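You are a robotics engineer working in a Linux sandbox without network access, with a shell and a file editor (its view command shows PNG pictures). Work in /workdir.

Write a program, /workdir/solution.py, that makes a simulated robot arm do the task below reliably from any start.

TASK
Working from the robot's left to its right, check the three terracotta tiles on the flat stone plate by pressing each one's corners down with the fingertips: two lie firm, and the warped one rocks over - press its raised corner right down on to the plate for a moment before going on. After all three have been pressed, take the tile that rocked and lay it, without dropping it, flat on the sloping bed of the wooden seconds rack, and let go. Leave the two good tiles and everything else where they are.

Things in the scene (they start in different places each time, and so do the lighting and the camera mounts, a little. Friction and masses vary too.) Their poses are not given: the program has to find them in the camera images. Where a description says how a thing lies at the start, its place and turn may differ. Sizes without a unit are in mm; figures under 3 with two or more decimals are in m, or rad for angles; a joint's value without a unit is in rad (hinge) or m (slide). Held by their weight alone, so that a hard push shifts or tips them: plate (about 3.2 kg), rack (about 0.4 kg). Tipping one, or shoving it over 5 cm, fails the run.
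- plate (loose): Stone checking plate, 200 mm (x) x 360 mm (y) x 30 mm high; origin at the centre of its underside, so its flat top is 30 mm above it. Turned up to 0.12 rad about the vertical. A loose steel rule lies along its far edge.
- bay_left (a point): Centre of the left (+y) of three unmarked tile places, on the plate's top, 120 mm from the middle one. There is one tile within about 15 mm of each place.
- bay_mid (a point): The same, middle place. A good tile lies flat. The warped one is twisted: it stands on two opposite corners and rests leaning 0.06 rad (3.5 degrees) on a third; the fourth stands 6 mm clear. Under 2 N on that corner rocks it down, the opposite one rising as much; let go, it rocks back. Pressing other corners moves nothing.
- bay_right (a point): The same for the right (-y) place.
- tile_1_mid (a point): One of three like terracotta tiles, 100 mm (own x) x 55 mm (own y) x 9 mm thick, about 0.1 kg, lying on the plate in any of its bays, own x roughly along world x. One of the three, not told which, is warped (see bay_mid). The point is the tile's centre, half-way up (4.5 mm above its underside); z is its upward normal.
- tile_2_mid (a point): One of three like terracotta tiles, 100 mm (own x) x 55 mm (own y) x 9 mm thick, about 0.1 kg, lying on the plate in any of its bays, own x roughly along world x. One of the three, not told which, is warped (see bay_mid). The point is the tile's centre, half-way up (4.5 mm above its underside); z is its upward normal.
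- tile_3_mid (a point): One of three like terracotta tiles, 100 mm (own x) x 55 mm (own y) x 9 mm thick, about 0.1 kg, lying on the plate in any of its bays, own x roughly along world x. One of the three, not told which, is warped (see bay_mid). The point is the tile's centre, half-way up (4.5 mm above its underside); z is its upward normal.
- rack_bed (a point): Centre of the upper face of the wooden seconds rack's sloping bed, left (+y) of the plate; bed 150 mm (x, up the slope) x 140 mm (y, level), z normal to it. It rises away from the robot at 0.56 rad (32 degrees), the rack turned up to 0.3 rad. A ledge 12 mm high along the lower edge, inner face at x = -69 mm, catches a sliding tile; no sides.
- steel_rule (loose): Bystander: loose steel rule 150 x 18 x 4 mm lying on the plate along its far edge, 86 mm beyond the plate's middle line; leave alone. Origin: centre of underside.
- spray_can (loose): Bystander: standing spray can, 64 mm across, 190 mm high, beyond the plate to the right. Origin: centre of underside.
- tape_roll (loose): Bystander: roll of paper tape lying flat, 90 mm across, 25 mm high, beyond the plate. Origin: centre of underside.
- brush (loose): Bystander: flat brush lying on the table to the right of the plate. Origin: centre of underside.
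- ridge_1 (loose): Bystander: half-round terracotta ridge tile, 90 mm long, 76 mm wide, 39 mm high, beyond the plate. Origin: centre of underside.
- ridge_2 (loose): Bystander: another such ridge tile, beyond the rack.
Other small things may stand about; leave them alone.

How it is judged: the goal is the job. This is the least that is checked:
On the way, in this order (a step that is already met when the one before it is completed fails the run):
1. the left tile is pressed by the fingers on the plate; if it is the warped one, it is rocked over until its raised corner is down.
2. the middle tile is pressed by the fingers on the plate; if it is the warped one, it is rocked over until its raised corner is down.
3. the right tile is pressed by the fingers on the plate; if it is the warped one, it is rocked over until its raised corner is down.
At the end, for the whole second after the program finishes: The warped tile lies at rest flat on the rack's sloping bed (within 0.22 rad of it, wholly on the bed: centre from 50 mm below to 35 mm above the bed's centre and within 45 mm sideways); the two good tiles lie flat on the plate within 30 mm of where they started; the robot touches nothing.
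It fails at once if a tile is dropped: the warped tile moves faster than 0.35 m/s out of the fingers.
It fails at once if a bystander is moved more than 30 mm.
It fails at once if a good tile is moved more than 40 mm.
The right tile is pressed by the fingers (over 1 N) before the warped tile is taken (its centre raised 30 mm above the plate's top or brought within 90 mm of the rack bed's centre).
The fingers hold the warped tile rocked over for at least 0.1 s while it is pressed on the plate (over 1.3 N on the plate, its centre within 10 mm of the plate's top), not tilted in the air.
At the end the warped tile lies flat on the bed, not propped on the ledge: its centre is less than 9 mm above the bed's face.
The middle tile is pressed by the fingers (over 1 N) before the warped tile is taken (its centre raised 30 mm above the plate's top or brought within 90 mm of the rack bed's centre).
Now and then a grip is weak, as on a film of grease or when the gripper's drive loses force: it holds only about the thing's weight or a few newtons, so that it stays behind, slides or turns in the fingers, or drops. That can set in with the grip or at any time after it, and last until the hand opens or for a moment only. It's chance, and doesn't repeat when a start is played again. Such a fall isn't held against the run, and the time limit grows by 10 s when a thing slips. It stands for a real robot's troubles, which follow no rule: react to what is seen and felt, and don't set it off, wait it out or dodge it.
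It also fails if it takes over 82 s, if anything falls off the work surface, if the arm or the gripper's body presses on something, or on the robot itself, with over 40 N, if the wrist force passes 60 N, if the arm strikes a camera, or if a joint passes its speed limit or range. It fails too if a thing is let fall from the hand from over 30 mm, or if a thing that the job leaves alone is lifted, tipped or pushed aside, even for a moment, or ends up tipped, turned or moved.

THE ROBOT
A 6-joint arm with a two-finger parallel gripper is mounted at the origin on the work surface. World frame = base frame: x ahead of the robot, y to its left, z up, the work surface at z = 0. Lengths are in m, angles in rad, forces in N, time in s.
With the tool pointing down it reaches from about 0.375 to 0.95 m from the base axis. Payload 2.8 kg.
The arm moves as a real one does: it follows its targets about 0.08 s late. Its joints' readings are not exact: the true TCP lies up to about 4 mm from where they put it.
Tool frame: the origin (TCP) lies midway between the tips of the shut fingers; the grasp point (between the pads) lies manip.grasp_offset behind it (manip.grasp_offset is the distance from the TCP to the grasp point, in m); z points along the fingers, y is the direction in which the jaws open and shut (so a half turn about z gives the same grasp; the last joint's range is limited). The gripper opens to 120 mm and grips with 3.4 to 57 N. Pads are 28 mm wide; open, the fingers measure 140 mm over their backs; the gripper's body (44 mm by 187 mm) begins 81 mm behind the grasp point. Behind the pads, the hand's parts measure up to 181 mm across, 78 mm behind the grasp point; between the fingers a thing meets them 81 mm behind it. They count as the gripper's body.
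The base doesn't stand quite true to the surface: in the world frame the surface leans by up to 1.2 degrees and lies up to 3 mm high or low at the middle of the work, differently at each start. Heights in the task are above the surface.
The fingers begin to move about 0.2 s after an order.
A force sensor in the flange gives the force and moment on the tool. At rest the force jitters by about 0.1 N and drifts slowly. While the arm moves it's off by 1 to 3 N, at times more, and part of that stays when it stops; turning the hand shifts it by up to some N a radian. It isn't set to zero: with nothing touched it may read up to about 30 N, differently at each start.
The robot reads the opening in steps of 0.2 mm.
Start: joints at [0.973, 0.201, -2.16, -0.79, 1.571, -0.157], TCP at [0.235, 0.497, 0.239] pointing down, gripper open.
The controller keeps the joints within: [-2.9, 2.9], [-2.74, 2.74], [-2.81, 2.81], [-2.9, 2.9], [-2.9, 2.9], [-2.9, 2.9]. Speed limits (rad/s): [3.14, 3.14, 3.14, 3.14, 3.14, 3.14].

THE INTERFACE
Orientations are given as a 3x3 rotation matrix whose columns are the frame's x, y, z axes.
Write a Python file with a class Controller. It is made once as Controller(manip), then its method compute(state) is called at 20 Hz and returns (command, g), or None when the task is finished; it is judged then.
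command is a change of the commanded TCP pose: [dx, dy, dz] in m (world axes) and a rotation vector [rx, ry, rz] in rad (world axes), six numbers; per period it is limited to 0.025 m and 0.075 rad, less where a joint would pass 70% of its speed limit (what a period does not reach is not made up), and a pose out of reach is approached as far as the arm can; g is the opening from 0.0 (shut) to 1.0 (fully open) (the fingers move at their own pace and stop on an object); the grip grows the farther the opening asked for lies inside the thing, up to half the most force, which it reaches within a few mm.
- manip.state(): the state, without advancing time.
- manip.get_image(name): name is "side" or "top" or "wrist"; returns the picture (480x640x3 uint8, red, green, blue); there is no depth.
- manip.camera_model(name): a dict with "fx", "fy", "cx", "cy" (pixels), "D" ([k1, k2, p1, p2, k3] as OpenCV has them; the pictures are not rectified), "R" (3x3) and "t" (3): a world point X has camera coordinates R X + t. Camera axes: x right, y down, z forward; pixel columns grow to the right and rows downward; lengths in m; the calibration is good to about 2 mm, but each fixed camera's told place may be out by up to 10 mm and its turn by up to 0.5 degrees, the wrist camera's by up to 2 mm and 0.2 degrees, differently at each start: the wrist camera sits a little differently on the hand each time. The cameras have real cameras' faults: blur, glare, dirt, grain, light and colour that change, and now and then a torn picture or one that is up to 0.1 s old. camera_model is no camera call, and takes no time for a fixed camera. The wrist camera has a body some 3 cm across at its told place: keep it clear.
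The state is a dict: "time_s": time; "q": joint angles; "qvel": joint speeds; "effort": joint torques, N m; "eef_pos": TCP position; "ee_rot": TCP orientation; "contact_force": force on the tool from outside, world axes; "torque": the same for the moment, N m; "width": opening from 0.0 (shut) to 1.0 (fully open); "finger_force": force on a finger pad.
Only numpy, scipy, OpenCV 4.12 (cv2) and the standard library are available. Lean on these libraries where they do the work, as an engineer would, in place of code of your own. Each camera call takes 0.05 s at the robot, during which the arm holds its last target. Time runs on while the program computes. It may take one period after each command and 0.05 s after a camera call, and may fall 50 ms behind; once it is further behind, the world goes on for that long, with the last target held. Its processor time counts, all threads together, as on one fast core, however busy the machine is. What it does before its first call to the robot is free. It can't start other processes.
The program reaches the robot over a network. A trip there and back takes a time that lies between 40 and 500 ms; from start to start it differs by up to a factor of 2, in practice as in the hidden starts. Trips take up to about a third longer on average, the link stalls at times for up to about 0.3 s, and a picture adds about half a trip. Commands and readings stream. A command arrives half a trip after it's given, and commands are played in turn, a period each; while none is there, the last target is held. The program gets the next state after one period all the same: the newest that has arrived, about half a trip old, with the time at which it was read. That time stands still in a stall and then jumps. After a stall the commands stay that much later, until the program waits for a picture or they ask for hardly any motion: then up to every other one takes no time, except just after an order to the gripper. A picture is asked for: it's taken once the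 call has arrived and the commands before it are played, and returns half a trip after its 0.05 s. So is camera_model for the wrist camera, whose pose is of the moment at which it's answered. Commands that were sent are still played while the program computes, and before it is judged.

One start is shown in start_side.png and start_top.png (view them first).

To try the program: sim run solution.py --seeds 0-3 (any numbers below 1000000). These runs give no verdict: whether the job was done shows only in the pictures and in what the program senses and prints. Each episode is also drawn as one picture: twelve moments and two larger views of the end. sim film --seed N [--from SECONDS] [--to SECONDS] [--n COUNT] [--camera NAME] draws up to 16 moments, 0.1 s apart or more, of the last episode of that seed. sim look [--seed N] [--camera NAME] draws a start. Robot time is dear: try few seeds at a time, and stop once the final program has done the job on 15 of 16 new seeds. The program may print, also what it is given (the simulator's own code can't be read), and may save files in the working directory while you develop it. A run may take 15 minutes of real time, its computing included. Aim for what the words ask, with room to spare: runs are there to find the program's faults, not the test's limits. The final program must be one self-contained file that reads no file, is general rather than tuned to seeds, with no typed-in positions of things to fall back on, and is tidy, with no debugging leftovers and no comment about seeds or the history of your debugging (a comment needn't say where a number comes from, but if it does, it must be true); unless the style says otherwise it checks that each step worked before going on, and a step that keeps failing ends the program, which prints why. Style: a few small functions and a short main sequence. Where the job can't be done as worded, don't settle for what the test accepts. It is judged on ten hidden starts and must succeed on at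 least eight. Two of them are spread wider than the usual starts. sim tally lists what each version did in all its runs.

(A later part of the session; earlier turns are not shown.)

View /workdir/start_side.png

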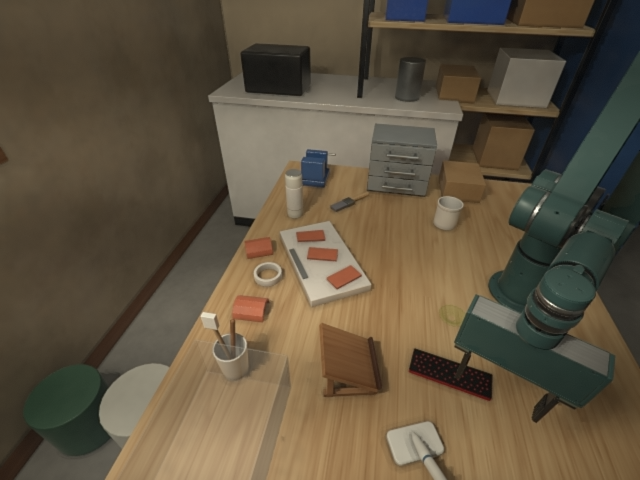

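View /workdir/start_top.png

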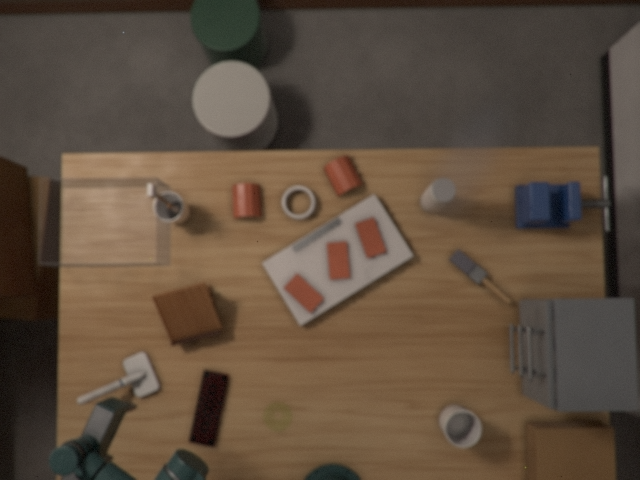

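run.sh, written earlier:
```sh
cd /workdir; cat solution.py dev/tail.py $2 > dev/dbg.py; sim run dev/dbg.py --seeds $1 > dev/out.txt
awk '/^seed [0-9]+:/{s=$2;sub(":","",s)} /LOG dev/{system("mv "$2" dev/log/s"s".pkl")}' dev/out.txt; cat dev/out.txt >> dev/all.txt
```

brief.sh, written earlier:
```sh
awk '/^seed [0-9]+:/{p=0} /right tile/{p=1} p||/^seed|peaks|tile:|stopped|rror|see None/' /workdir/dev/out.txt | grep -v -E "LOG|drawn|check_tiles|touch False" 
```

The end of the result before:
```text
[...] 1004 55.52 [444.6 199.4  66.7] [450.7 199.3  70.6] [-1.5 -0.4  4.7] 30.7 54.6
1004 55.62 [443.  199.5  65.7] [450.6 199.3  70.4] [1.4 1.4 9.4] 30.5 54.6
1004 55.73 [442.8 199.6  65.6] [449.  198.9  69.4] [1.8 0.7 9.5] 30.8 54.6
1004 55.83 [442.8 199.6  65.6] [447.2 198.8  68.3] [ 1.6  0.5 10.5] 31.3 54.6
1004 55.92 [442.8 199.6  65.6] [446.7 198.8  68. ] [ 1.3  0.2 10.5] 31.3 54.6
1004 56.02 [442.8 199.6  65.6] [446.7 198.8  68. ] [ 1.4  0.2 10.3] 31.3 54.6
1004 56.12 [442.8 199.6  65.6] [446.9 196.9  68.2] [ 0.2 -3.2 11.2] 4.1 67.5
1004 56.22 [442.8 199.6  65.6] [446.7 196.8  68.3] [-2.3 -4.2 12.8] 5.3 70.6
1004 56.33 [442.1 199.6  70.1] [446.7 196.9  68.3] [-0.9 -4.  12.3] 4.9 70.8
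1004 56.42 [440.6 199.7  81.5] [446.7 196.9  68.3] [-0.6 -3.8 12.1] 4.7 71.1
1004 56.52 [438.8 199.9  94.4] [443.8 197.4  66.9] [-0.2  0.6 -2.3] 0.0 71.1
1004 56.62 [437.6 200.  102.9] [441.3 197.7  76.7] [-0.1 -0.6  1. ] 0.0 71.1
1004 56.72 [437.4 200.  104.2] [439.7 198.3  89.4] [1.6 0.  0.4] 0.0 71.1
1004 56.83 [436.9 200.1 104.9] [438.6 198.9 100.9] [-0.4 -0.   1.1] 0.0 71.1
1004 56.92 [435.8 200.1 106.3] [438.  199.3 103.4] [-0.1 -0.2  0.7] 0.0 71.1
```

```bash
cd /workdir; PYTHONPATH=dev python3 - <<'E'
from ed import *
rep("0.003, height()), speed=0.02)","0.003, height() + 0.001), speed=0.015)")
save()
E
sim run solution.py --seeds 2000-2007 | tee dev/f2.txt | grep -v -E "drawn|printed"; python3 dev/ends.py dev/f2.txt
```

View /workdir/dev/a.png

```text
seed 2000: ran (59.17 s, 0.32 s of it while the program computed)
  peaks (forces smoothed over 0.04 s; joint_speed as a share of its limit): {'wrist_N': 13.5, 'joint_speed': 0.3}
    left tile: seen to rock by 7.1 mm, felt to be warped by 4.5 mm
    middle tile: seen to rock by 0.3 mm, felt to be warped by 0.2 mm
    right tile: seen to rock by 0.1 mm, felt to be warped by 0.1 mm
    the warped tile lies on the rack
seed 2001: ran (59.55 s, 0.33 s of it while the program computed)
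  peaks (forces smoothed over 0.04 s; joint_speed as a share of its limit): {'wrist_N': 17.13, 'joint_speed': 0.49}
    left tile: seen to rock by 4.2 mm, felt to be warped by 5.6 mm
    middle tile: seen to rock by 0.9 mm, felt to be warped by 0.3 mm
    right tile: seen to rock by 0.5 mm, felt to be warped by 0.5 mm
    the warped tile lies on the rack
seed 2002: ran (58.28 s, 0.29 s of it while the program computed)
  peaks (forces smoothed over 0.04 s; joint_speed as a share of its limit): {'wrist_N': 9.7, 'joint_speed': 0.29}
    left tile: seen to rock by 0.0 mm, felt to be warped by 0.2 mm
    middle tile: seen to rock by 0.3 mm, felt to be warped by 0.3 mm
    right tile: seen to rock by 6.0 mm, felt to be warped by 5.1 mm
    the warped tile lies on the rack
seed 2003: ran (55.18 s, 0.32 s of it while the program computed)
  peaks (forces smoothed over 0.04 s; joint_speed as a share of its limit): {'wrist_N': 17.54, 'joint_speed': 0.36}
    left tile: seen to rock by 5.4 mm, felt to be warped by 6.0 mm
    middle tile: seen to rock by 0.0 mm, felt to be warped by 0.5 mm
    right tile: seen to rock by 0.4 mm, felt to be warped by 0.6 mm
    the warped tile lies on the rack
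seed 2004: ran (59.05 s, 0.29 s of it while the program computed)
  peaks (forces smoothed over 0.04 s; joint_speed as a share of its limit): {'wrist_N': 13.6, 'joint_speed': 0.48}
    left tile: seen to rock by 0.8 mm, felt to be warped by 0.0 mm
    middle tile: seen to rock by 4.0 mm, felt to be warped by 4.9 mm
    right tile: seen to rock by 0.6 mm, felt to be warped by 0.1 mm
    the warped tile lies on the rack
seed 2005: ran (52.85 s, 0.29 s of it while the program computed)
  peaks (forces smoothed over 0.04 s; joint_speed as a share of its limit): {'wrist_N': 16.93, 'joint_speed': 0.32}
    left tile: seen to rock by 0.3 mm, felt to be warped by 0.2 mm
    middle tile: seen to rock by 5.4 mm, felt to be warped by 5.1 mm
    right tile: seen to rock by 0.8 mm, felt to be warped by 0.2 mm
    the warped tile lies on the rack
seed 2006: ran (91.98 s, 3.72 s of it while the program computed)
  peaks (forces smoothed over 0.04 s; joint_speed as a share of its limit): {'wrist_N': 16.01, 'joint_speed': 0.37}
    left tile: seen to rock by 0.5 mm, felt to be warped by 0.3 mm
    middle tile: seen to rock by 5.9 mm, felt to be warped by 6.4 mm
    right tile: seen to rock by 1.6 mm, felt to be warped by 0.2 mm
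    the tile slipped from the fingers
    stopped: time is up, and the tile has not been seen lying on the rack
seed 2007: ran (59.73 s, 0.32 s of it while the program computed)
  peaks (forces smoothed over 0.04 s; joint_speed as a share of its limit): {'wrist_N': 16.93, 'joint_speed': 0.47}
    left tile: seen to rock by 0.7 mm, felt to be warped by 0.3 mm
    middle tile: seen to rock by 3.2 mm, felt to be warped by 6.4 mm
    right tile: seen to rock by 0.5 mm, felt to be warped by 0.1 mm
    the warped tile lies on the rack
8 run
```

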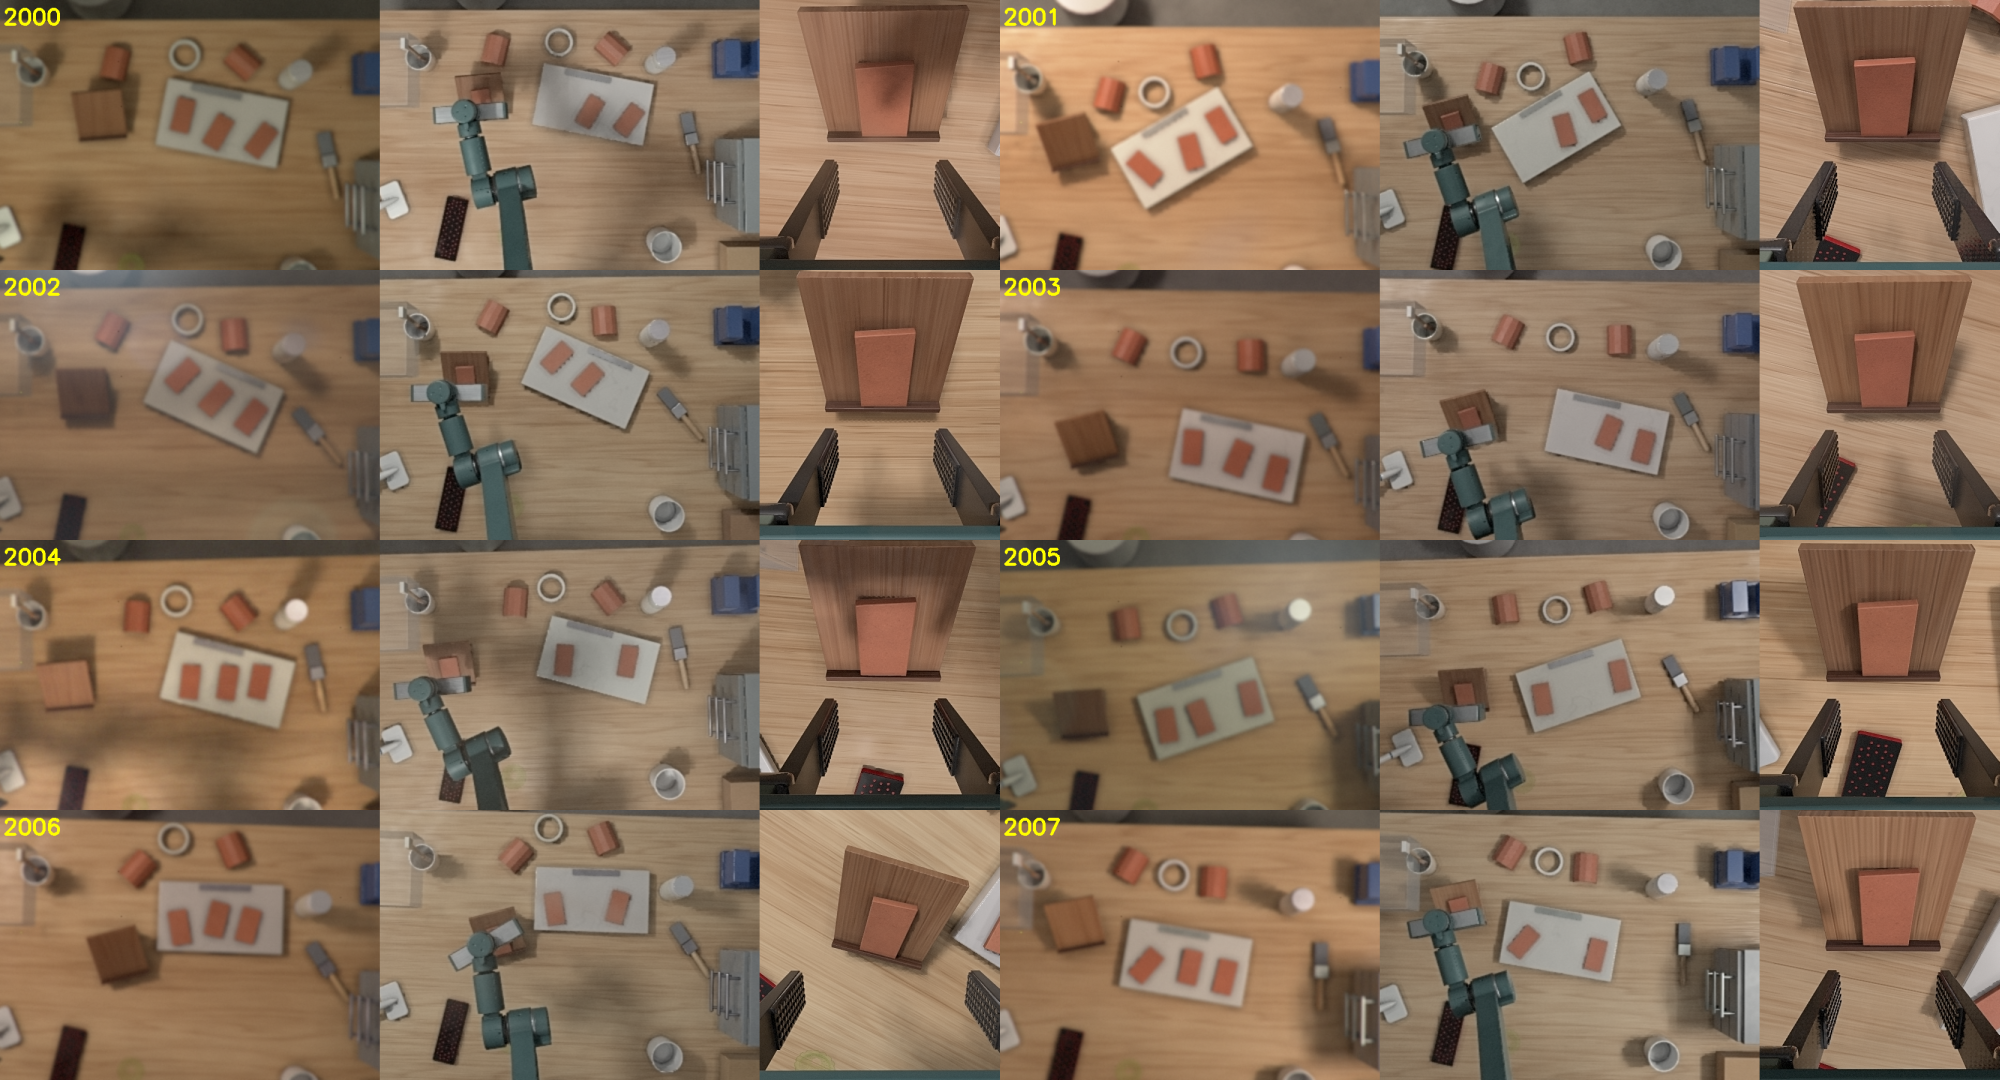

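```bash
cd /workdir; cp $(sim film --seed 2006 --from 46 --to 76 --n 16 --camera wrist | awk '{print $NF}') dev/b.png; bash dev/run.sh 2006; bash dev/brief.sh; python3 dev/show.py 2006:17,18,19,-3,-2,-1
```

View /workdir/dev/a.png

View /workdir/dev/b.png

```text
seed 2006: ran (81.91 s, 4.06 s of it while the program computed)
  peaks (forces smoothed over 0.04 s; joint_speed as a share of its limit): {'wrist_N': 14.79, 'joint_speed': 0.37}
    left tile: seen to rock by 0.2 mm, felt to be warped by 0.5 mm
    middle tile: seen to rock by 5.6 mm, felt to be warped by 5.8 mm
    right tile: seen to rock by 2.3 mm, felt to be warped by 0.0 mm
    44.2 see <[664.6 -89.9  33. ] ypr[-211.7    0.     0. ]> pic17
    47.2 touch True tcp [664.7 -89.4  28.3] w 71.1 ff 5.3
    47.8 pick <[-1.1  0.   4.5] ypr[ 0.5  2.9 -1.3]> tcp [665.9 -89.4  28.5] w 54.6 ff 28.5
    51.8 see <[-1.2  0.   4.5] ypr[ 0.5  2.9 -1.3]> pic18
    51.8 carry <[-1.2  0.   4.5] ypr[ 0.5  2.9 -1.3]> tcp [542.  183.7  82.3] w 54.6 ff 28.5
    53.9 touch True tcp [551.4 186.5  69.6] w 54.6 ff 28.9
    54.4 lay <[556.1 187.9  72.7] ypr[ 285. -560.   -0.]> pic18
    58.6 see None pic21
    60.1 search <[533.8 172.9  34.5] ypr[150.   0.   0.]> pic22
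    62.6 see None pic25
    64.4 search <[532.2 175.5  34.5] ypr[550.   0.   0.]> pic26
    66.9 see None pic29
    68.4 search <[535.6 172.9  34.5] ypr[150.   0.   0.]> pic30
    70.8 see None pic33
    72.3 search <[532.2 175.5  34.5] ypr[150.   0.   0.]> pic34
    74.8 see None pic37
    76.2 search <[532.2 175.5  34.5] ypr[550.   0.   0.]> pic38
    78.7 see None pic41
    80.2 search <[536.1 167.4  34.5] ypr[450.   0.   0.]> pic42
    stopped: time is up, and the tile has not been seen lying on the rack
1 run
```

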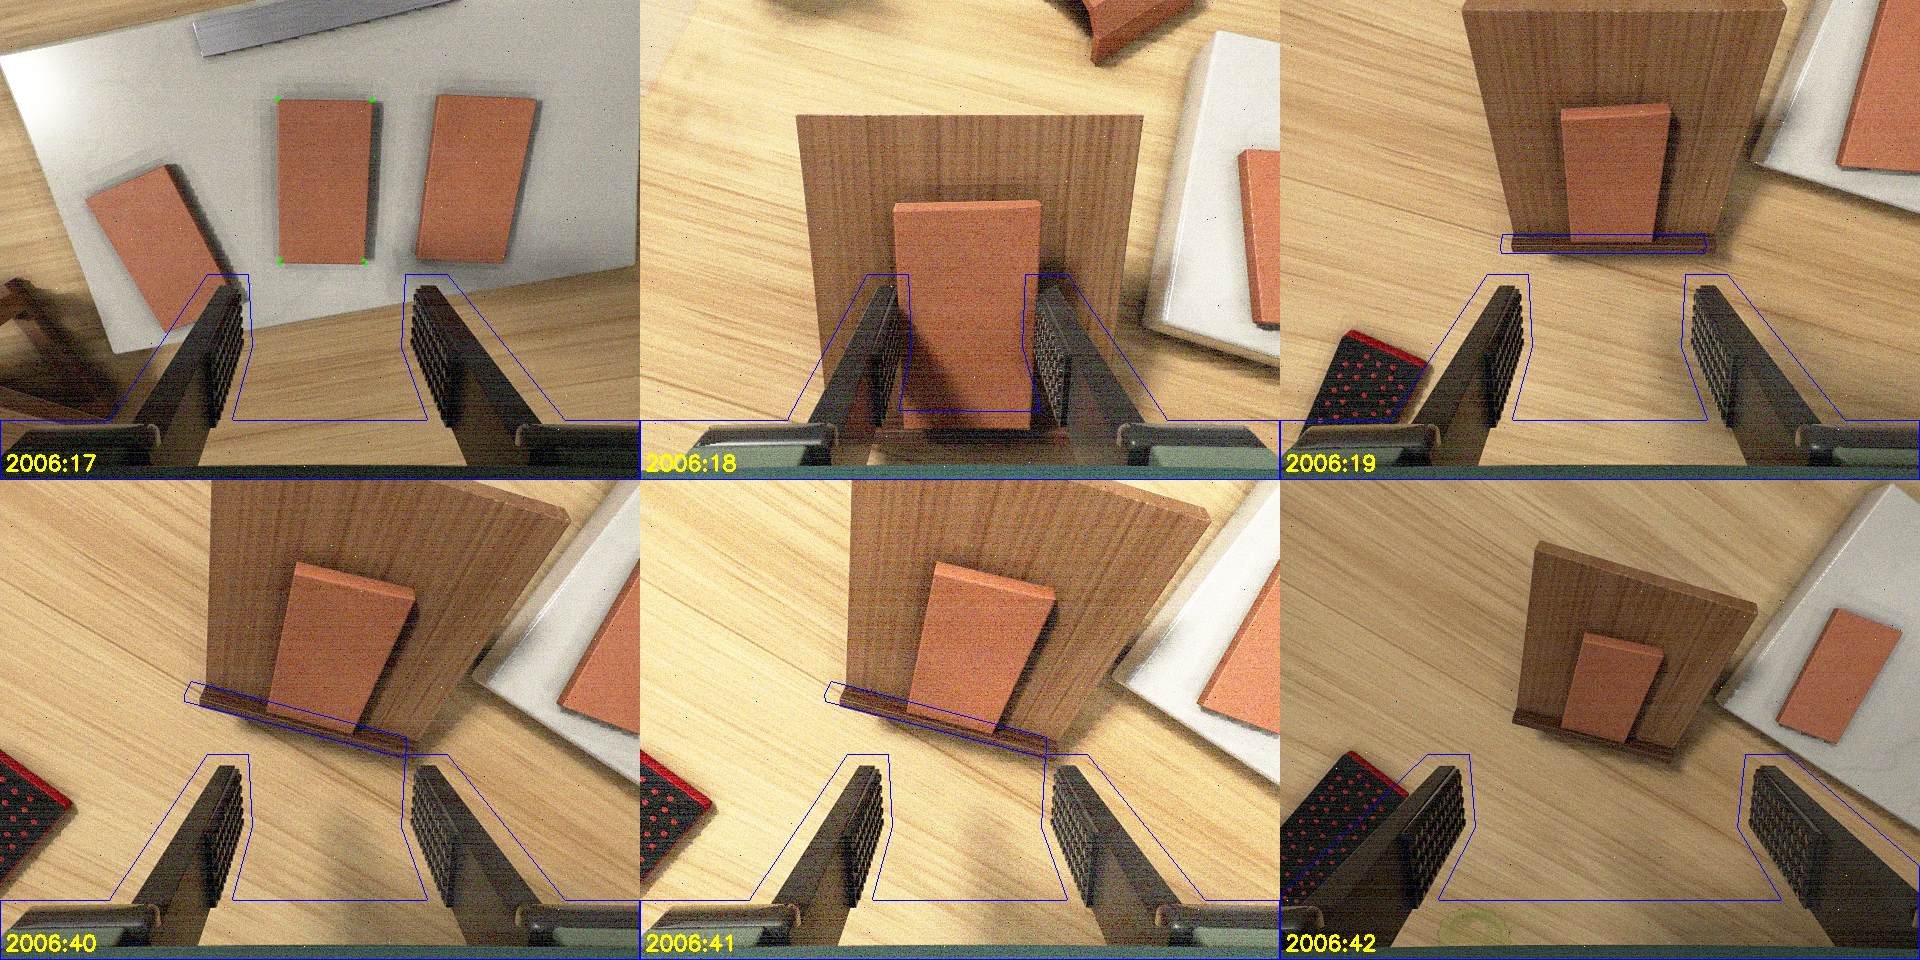

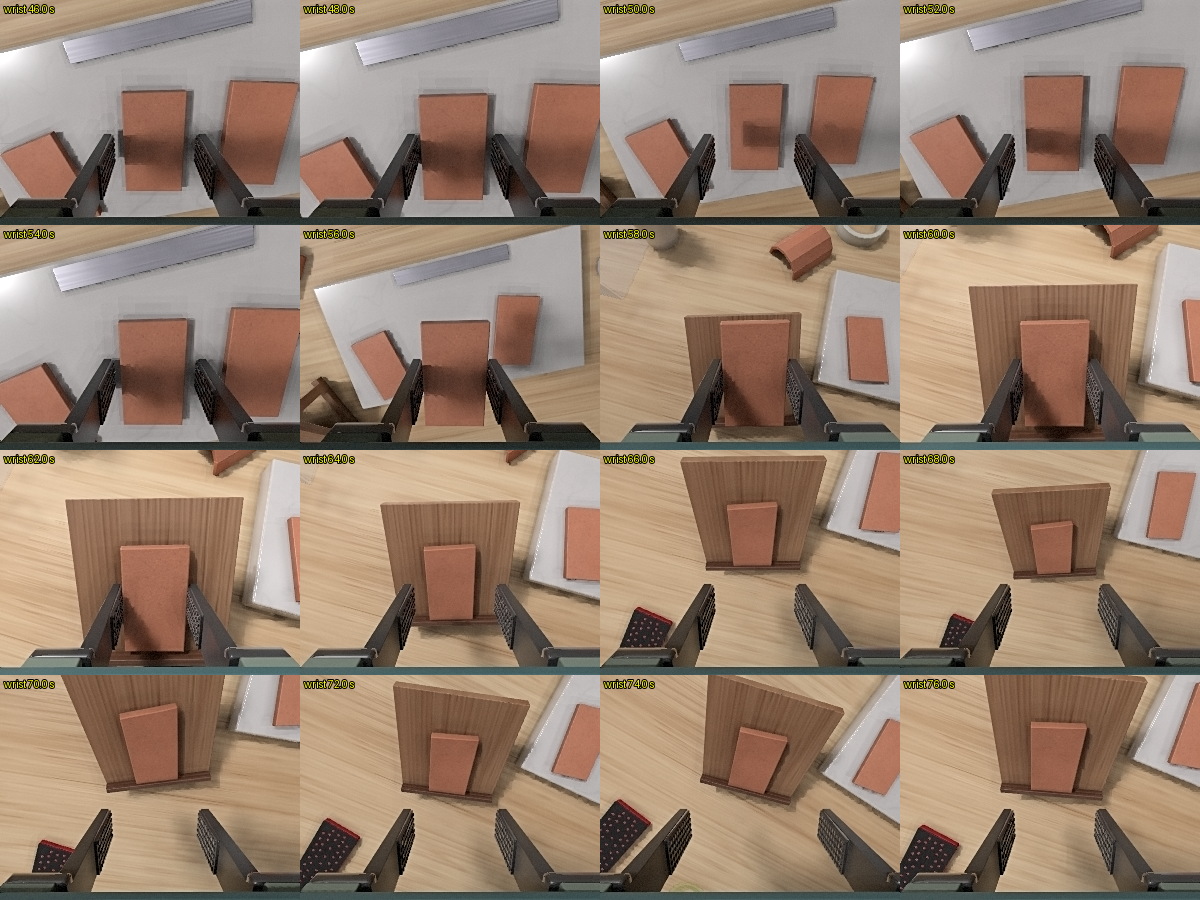

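```bash
cd /workdir; PYTHONPATH=dev python3 - <<'E'
from ed import *
fn('tile_edges','''
def tile_edges(view, tile, search):
    """Points on the tile's expected outline, their normals in the picture, and the edge pixels found there."""
    corners, clay = BOX * TILE, view.log @ CLAY
    pixels = view.project(tile.p + corners @ tile.R.T)
    hull = cv2.convexHull(pixels.astype(np.float32), returnPoints=False)[:, 0]
    offsets = np.arange(-search, search + 0.1, 0.25)
    found = []
    for i, j in zip(hull, np.roll(hull, -1)):
        count = int(np.linalg.norm(corners[j, :2] - corners[i, :2]) / 0.0005)
        points = np.linspace(corners[i], corners[j], count)[7:-7]
        du, dv = pixels[j] - pixels[i]
        normal = np.array([dv, -du]) / np.hypot(du, dv)
        rays = view.project(tile.p + points @ tile.R.T)[:, None] + offsets[:, None] * normal
        seen = map_coordinates(view.free, rays.T[::-1], order=0).all(0)
        if seen.sum() > 12:
            profiles = map_coordinates(clay, rays[seen].T[::-1], order=1).T
            profiles = gaussian_filter(profiles, (6, 2))        # mostly along the side, against the camera's grain
            found += list(zip(points[seen], repeat(normal), rays[seen], profiles))[3:-3:4]
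    if len(found) < 20:
        return None
    points, normals, rays, profiles = map(np.array, zip(*found))
    # Level the top face down to the duller side faces; that moves an edge about 0.6 pixels outwards.
    profiles = np.minimum(profiles, np.median(profiles[:, [0, -1]], 0) @ [0.55, 0.45])
    steepest = gaussian_filter(profiles, (0, 4), (0, 1)).argmin(1)
    return points, normals, rays[np.arange(len(rays)), steepest] - 0.6 * normals
''')
rep("islice, product\n","islice, product, repeat\n")
rep("        yield from arm.jaws(arm.span + PLAY)\n","        yield from arm.jaws(arm.span + 0.006)       # only just: an opening fingertip can drag the light rack\n")
fn('search','''
def search(arm, came_from, bed, good):
    """Rough pose of a tile that slipped from the hand on its way: on the bench, the plate or the bed."""
    def tiles_on(level, reach):
        frames = fan(level.R, 1.55, 0.1)
        return list(islice(rectangles(view, 10 * CLAY, TILE, level.p + TILE[2] / 2 * UP, reach, frames, 0.003, 0.009), 3))

    near = arm.pose.p + np.clip(came_from - arm.pose.p, -0.06, 0.06)
    arm.opening = OPENING
    yield from arm.go(within_reach(np.r_[near[:2], 0.22]), turn(yaw_of(arm.pose.R)))
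    view = arm.view()
    arm.opening = TILE[1] + PLAY
    taken = [(tile.p, 0.03) for tile in good] + [(bed.p, 0.055)]
    found = tiles_on(bed, 0.08)
    for z in (0, PLATE[2]):
        found += [(score, tile) for score, tile in tiles_on(Pose(np.r_[near[:2], z], np.eye(3)), 0.2)
                  if all(np.hypot(*(tile.p - place)[:2]) > radius for place, radius in taken)]
    if not found:
        raise Failure("the tile cannot be found")
    return max(found, key=lambda f: f[0])[1]
'''.replace('''        frames = fan(level.R, 1.55, 0.1)
        return list(islice(rectangles(view, 10 * CLAY, TILE, level.p + TILE[2] / 2 * UP, reach, frames, 0.003, 0.009), 3))''','''        centre, frames = level.p + TILE[2] / 2 * UP, fan(level.R, 1.55, 0.1)
        return list(islice(rectangles(view, 10 * CLAY, TILE, centre, reach, frames, 0.003, 0.009), 3))'''))
rep('''    arm.opening, deadline = TILE[1] + PLAY, TIME_LIMIT
    while arm.state["time_s"] < deadline - 4.5:''','''    arm.opening, deadline, misses = TILE[1] + PLAY, TIME_LIMIT, 0
    while arm.state["time_s"] < deadline - 5:''')
rep('''        if tile is None:
            guess = yield from search''','''        if tile is None:
            misses += 1
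            if misses > 2 or arm.state["time_s"] > deadline - 8:
                raise Failure("the wrist camera cannot make out how the tile lies")
            guess = yield from search''')
save()
E
S="3 4 5 6 7 8 9 11 18 28 41 56 60 82 1004 1007"; export OMP_NUM_THREADS=1; python3 dev/t10.py $S > dev/o1 &
python3 dev/t6.py 0 1 2 $S 2006 | awk '/nofit/{print;next}{printf "%s:%s %s (%s)%s",$1,$2,$4,$6,($2==2?"\n":"   ")}' > dev/o2 &
python3 - <<'E'
import sys;sys.path.insert(0,'dev')
from show import *
L,V,E=load(2006);e=[e for e in E if e[0]==21][0];a=[Pose(*x) for x in e[2]]
for i in (19,20,21,23,24,25,27,28,29):
    r=see_tile(V[i],*a);print(i,r and relative(r,a[1]).p*1000,r and lies_on(r,a[1]))
rng=np.random.default_rng(0)
for s in (3,4,5,11,18,28,41,56,60,82,1004,1007):
    L,V,E=load(s);e=E[-1];v=V[e[0]];a=[Pose(*x) for x in e[2]];o=[]
    for k in range(3):
        n=View(np.clip(v.im+rng.normal(0,8,v.im.shape),0,255).astype(np.uint8),v.model,v.camera);n.free=v.free
        r=see_tile(n,*a);o.append(r and bool(lies_on(r,a[1])))
    print('noisy',s,o)
E
wait; cat dev/o1 dev/o2
```

```text
19 [-8.3 -6.2 20.7] False
20 None None
21 None None
23 None None
24 [-8.3 -8.8 24. ] False
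25 None None
27 None None
28 None None
29 None None
noisy 3 [None, None, None]
noisy 4 [True, True, True]
noisy 5 [False, True, False]
noisy 11 [True, True, True]
noisy 18 [True, True, True]
noisy 28 [True, True, True]
noisy 41 [False, None, True]
noisy 56 [True, True, True]
noisy 60 [False, None, False]
noisy 82 [True, True, True]
noisy 1004 [True, True, None]
noisy 1007 [True, None, True]
3 tile [ 0.1 -0.   0.5] held [-1.5 -0.   0. ] held [-1.4 -0.   0. ] tile [-0.1 -0.   0.8] onbed [-22.1  -1.3   6.3] True
4 tile [0.  0.  0.2] held [-0.5  0.  -0. ] held [-0.1  0.  -0. ] tile [0.1 0.  0.5] onbed [-19.3  -2.4   4.8] True
5 tile [0.1 0.  0.3] held [-0.3 -0.   0. ] held [-0.5 -0.   0. ] tile [-0.2 -0.   0.7] onbed [-19.4  -3.4   5. ] True
6 tile None tile [ 0.  -0.   0.3] held [ 0.2  0.2 -0. ] tile [ 0.  -0.   0.2] onbed [-6.5  2.8  8.6] True
7 tile [ 0.1 -0.   0.5] tile [ 0.1 -0.   0.6] tile [0.  0.  0.6] onbed [-20.9  -4.4   5.8] True
8 tile [0.  0.  0.3] tile None held [-4.4  0.   0. ] tile [ 0.1  0.  -0.3] onbed [-36.4   2.2   9.3] True
9 tile [0.1 0.  0.4] held [-4.2 -0.   0. ] tile [0.  0.  0.4] onbed [-35.8   0.2   4.9] True
11 tile [ 0.  -0.   0.3] held [-0.8 -0.   0. ] held [-0.4 -0.   0. ] tile [-0.1  0.   0.6] onbed [-19.   -2.3   6.2] True
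18 tile [0.1 0.  0.4] tile [0.1 0.  0.5] held [-0.8 -0.   0. ] tile [0.1 0.  0.4] onbed [-17.9  -1.6   7.3] True
28 tile [0.  0.  0.3] held [-0.7  0.  -0. ] held [-0.2  0.  -0. ] tile [-0.  -0.   0.2] onbed [-21.7  -0.4   3.3] True
41 tile [0.  0.  0.3] held [-0.4 -0.   0. ] held [-0.1 -0.   0. ] tile [0.1 0.1 0.2] onbed [-19.1  -0.6   7.5] True
56 tile [0.  0.  0.3] held [ 0.8 -0.  -0. ] tile [-0.1 -0.   0.5] onbed [-21.9  -2.5   1.4] True
60 tile [ 0.  -0.   0.4] held [0.3 0.  0.1] held [0.3 0.  0.1] tile [0.1 0.  0.6] onbed [-15.8  -0.4   3.7] True
82 tile [ 0.  -0.   0.3] held [-0.9 -0.   0. ] held [-0.8 -0.   0. ] tile [-0.1  0.   0.6] onbed [-16.9  -1.1   7.7] True
1004 tile [ 0.  -0.   0.3] held [ 1.3 -0.  -0. ] tile [0.  0.  0.4] onbed [-15.9   2.7   8. ] True
1007 tile [ 0.1 -0.   0.4] held [-0.8  0.   0. ] tile [ 0.  -0.   0.5] onbed [-18.1   0.3   5.8] True
0:0 5.5 (0.37)   0:1 0.0 (-0.02)   0:2 0.0 (0.02)
1:0 0.7 (0.03)   1:1 0.9 (0.03)   1:2 4.9 (0.42)
2:0 0.6 (-0.05)   2:1 0.7 (0.00)   2:2 3.3 (0.53)
3:0 1.0 (-0.04)   3:1 4.0 (0.24)   3:2 0.5 (-0.05)
4:0 0.0 (-0.01)   4:1 0.4 (-0.00)   4:2 5.1 (0.28)
5:0 3.9 (0.61)   5:1 0.6 (0.00)   5:2 0.0 (-0.01)
6:0 1.3 (-0.03)   6:1 0.0 (0.00)   6:2 5.3 (0.42)
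7:0 0.4 (0.00)   7:1 5.1 (0.37)   7:2 0.4 (0.00)
8:0 0.2 (-0.01)   8:1 0.5 (-0.02)   8:2 3.3 (0.40)
9:0 0.8 (-0.00)   9:1 2.8 (0.26)   9:2 0.8 (-0.01)
11:0 4.9 (0.44)   11:1 0.9 (-0.01)   11:2 1.1 (0.04)
18:0 4.6 (0.51)   18:1 0.3 (0.01)   18:2 0.6 (0.04)
28:0 0.3 (0.03)   28:1 5.1 (0.29)   28:2 0.4 (-0.04)
41:0 4.5 (0.42)   41:1 1.5 (0.02)   41:2 0.2 (0.02)
56:0 0.3 (0.02)   56:1 0.2 (-0.01)   56:2 4.6 (0.29)
60:0 5.8 (0.30)   60:1 0.4 (-0.00)   60:2 0.9 (-0.01)
82:0 3.8 (0.25)   82:1 1.2 (0.03)   82:2 0.8 (0.00)
1004:0 0.3 (0.02)   1004:1 0.7 (-0.02)   1004:2 5.3 (0.24)
1007:0 0.4 (0.02)   1007:1 0.4 (0.03)   1007:2 5.1 (0.38)
2006:0 0.3 (-0.04)   2006:1 6.0 (0.45)   2006:2 1.7 (-0.02)
```

```bash
cd /workdir; PYTHONPATH=dev python3 - <<'E'
from ed import *
rep("def tile_edges(view, tile, search):","def tile_edges(view, tile, search, colour=CLAY):")
rep("BOX * TILE, view.log @ CLAY","BOX * TILE, view.log @ colour")
rep("def fit_tile(view, guess, shift, tilt):","def fit_tile(view, guess, shift, tilt, colour=CLAY):")
rep("tile_edges(view, moved(x), search)","tile_edges(view, moved(x), search, colour)")
rep('''    rough = best(rectangles(view, 10 * CLAY, TILE, guess.p, 0.04, fan(guess.R, 0.3, 0.06), 0.0015, 0.006))
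    return rough and (fit_tile(view, rough, 0.01, FLAT) or fit_tile(view, rough, 0.01, 0.15))''','''    colour = ON_BED if np.linalg.norm(guess.p - bed.p) < 0.07 else CLAY
    rough = best(rectangles(view, 10 * colour, TILE, guess.p, 0.04, fan(guess.R, 0.3, 0.06), 0.0015, 0.006))
    return rough and (fit_tile(view, rough, 0.01, FLAT, colour) or fit_tile(view, rough, 0.01, 0.15, colour))''')
rep("(0, 0, 0.02))","(0, 0, 0.02), ON_BED)")
rep("\nPose = named","ON_BED = CLAY + 0.2 * LIGHT             # on the rack a tile's shadow has the tile's hue, but is darker\n\nPose = named")
save()
E
cat > dev/t12.py <<'E'
import sys;sys.path.insert(0,'dev')
from show import *
import solution
w=float(sys.argv[1]);solution.ON_BED=CLAY+w*LIGHT
def z(r,b): return ' None' if r is None else ' %4.1f'%(relative(r,b).p[2]*1000)+('' if lies_on(r,b) else '!')
L,V,E=load(2006);e=[e for e in E if e[0]==21][0];a=[Pose(*x) for x in e[2]]
o=f'w={w} 2006'+''.join(z(see_tile(V[i],*a),a[1]) for i in (19,20,21,23,24,25,27,28,29))
rng=np.random.default_rng(0)
for j,s in enumerate((3,4,5,7,8,9,11,18,28,41,56,60,82,1004,1007)):
    L,V,E=load(s);e=E[-1];v=V[e[0]];a=[Pose(*x) for x in e[2]];o+=('\n' if j%4==0 else '')+f'  [{s}]'
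    for k in (0,8,8):
        n=View(np.clip(v.im+rng.normal(0,k,v.im.shape),0,255).astype(np.uint8),v.model,v.camera);n.free=v.free
        o+=z(see_tile(n,*a),a[1])
print(o)
E
export OMP_NUM_THREADS=1; for w in .08 .15 .25 .4; do python3 dev/t12.py $w & done; wait
```

```text
w=0.4 2006  5.9  6.6  5.2  6.4  6.5  6.1  5.4  4.9  4.8
  [3]  3.4  4.0  5.9  [4]  3.9  5.2  3.9  [5]  1.5  2.9  3.2  [7]  4.5  4.4  4.5
  [8]  6.7  6.8  6.7  [9]  2.9  2.7  3.3  [11]  2.9  6.1  7.3  [18]  6.3  6.6  7.4
  [28]  2.4  2.7  2.7  [41]  4.6  4.2  4.4  [56] -0.9! -1.1!  0.1!  [60]  1.9  3.1  2.9
  [82]  4.3  5.0  5.1  [1004]  6.2  6.4  7.0  [1007]  3.7  4.5  4.3
w=0.25 2006  6.2  7.2  5.4  6.2  7.1  6.1  6.0  5.7  5.0
  [3]  3.7  4.5  7.1  [4]  4.3  5.7  4.0  [5]  1.9  3.9  3.8  [7]  4.8  4.4  4.8
  [8]  6.7  6.8  7.2  [9]  3.3  3.2  3.8  [11]  6.2  5.8  6.7  [18]  6.6  7.1  7.7
  [28]  2.4  2.9  3.0  [41]  5.0  4.2  4.9  [56] -0.7 -0.8  0.6  [60]  2.3  3.4  3.4
  [82]  5.0  5.6  6.2  [1004]  6.5  6.8  7.7  [1007]  3.9  5.2  4.8
w=0.15 2006  6.9 12.8!  7.8!  6.4 13.8! None  6.7 None  5.3
  [3]  4.3  5.2  8.6  [4]  4.2  5.5  4.0  [5]  2.5  4.6  4.3  [7]  5.0  4.7  5.1
  [8]  7.1  7.0  7.7  [9]  3.7  3.5  4.3  [11]  5.2  5.5  5.7  [18]  6.8  7.3  7.8
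  [28]  2.6  3.0  2.9  [41]  5.4  7.8! 20.8!  [56] -0.2  0.0  1.1  [60]  2.8  4.2  5.3
  [82]  5.6  6.3  7.2  [1004]  6.9  7.2  8.6  [1007]  4.3  5.6  5.2
w=0.08 2006 15.4! None None None None None  7.6 None  5.3
  [3]  4.9  7.2  9.5  [4]  4.3  5.5  4.3  [5]  3.2  5.6  4.7  [7]  5.3  4.8  5.7
  [8]  7.5  7.3  8.3  [9]  4.1  3.8  5.2  [11]  5.3  5.4  5.4  [18]  7.0  7.5  7.8
  [28]  2.7  3.4  3.3  [41]  6.2 13.0! None  [56]  0.3  1.3  1.6  [60]  3.0  6.8!  5.3
  [82]  6.4  6.9  8.1  [1004]  7.1  7.7  9.6  [1007]  4.9  6.2  5.7
```

```bash
cd /workdir; PYTHONPATH=dev python3 - <<'E'
from ed import *
rep("CLAY + 0.2 * LIGHT             #","CLAY + 0.28 * LIGHT            #")
rep("LEDGE_FACE - 0.007","LEDGE_FACE - 0.009")
rep("height() + 0.001), speed","height()), speed")
rep("height() > 0.005:       #","height() > 0.0035:      #")
save()
E
cat > dev/rel.py <<'E'

_j=Arm.jaws
def j2(s,o):
    rel=o>s.span and s.holds_tile()
    if rel:
        yield from s.wait(.4);e=EV[-1];held=Pose(*e[3]);bed=Pose(*e[2][-1]);g=compose(s.pose,held)
        def f():
            v=s.view();v.free[330:]=0;return fit_tile(v,g,.01,FLAT,ON_BED)
        a=f()
    yield from _j(s,o)
    if rel:
        yield from s.wait(.3);b=f();print('RELEASE moved',a and b and relative(b,a).p*1000)
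Arm.jaws=j2
E
bash dev/run.sh 56,2006,28,1004 dev/rel.py; grep -E "^seed.*:|peaks|RELEASE|lies|stopped|slipped| lay" dev/out.txt | grep -v drawn; python3 dev/show.py 56:-3,-2,-1 2006:-3,-2,-1 1004:-3,-2,-1
```

View /workdir/dev/a.png

```text
seed 56: ran (68.56 s, 0.53 s of it while the program computed)
  peaks (forces smoothed over 0.04 s; joint_speed as a share of its limit): {'wrist_N': 12.61, 'joint_speed': 0.46}
    the tile slipped from the fingers
    62.4 lay <[559.4 311.1  75. ] ypr[ 130. -560.    0.]> pic19
    RELEASE moved [-5.6 -0.4 -1.3]
    the warped tile lies on the rack
seed 2006: ran (61.84 s, 0.51 s of it while the program computed)
  peaks (forces smoothed over 0.04 s; joint_speed as a share of its limit): {'wrist_N': 14.59, 'joint_speed': 0.37}
    55.9 lay <[555.4 189.6  72.6] ypr[ 300. -560.   -0.]> pic18
    RELEASE moved None
    the warped tile lies on the rack
seed 28: ran (61.12 s, 0.47 s of it while the program computed)
  peaks (forces smoothed over 0.04 s; joint_speed as a share of its limit): {'wrist_N': 17.67, 'joint_speed': 0.49}
    55.2 lay <[535.5 215.3  80.5] ypr[ 185. -560.   -0.]> pic18
    RELEASE moved None
    the warped tile lies on the rack
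seed 1004: ran (62.48 s, 0.47 s of it while the program computed)
  peaks (forces smoothed over 0.04 s; joint_speed as a share of its limit): {'wrist_N': 21.29, 'joint_speed': 0.5}
    56.5 lay <[457.2 198.2  77.6] ypr[ -85. -560.   -0.]> pic18
    RELEASE moved [-6.7 -0.8 -5.1]
    the warped tile lies on the rack
```

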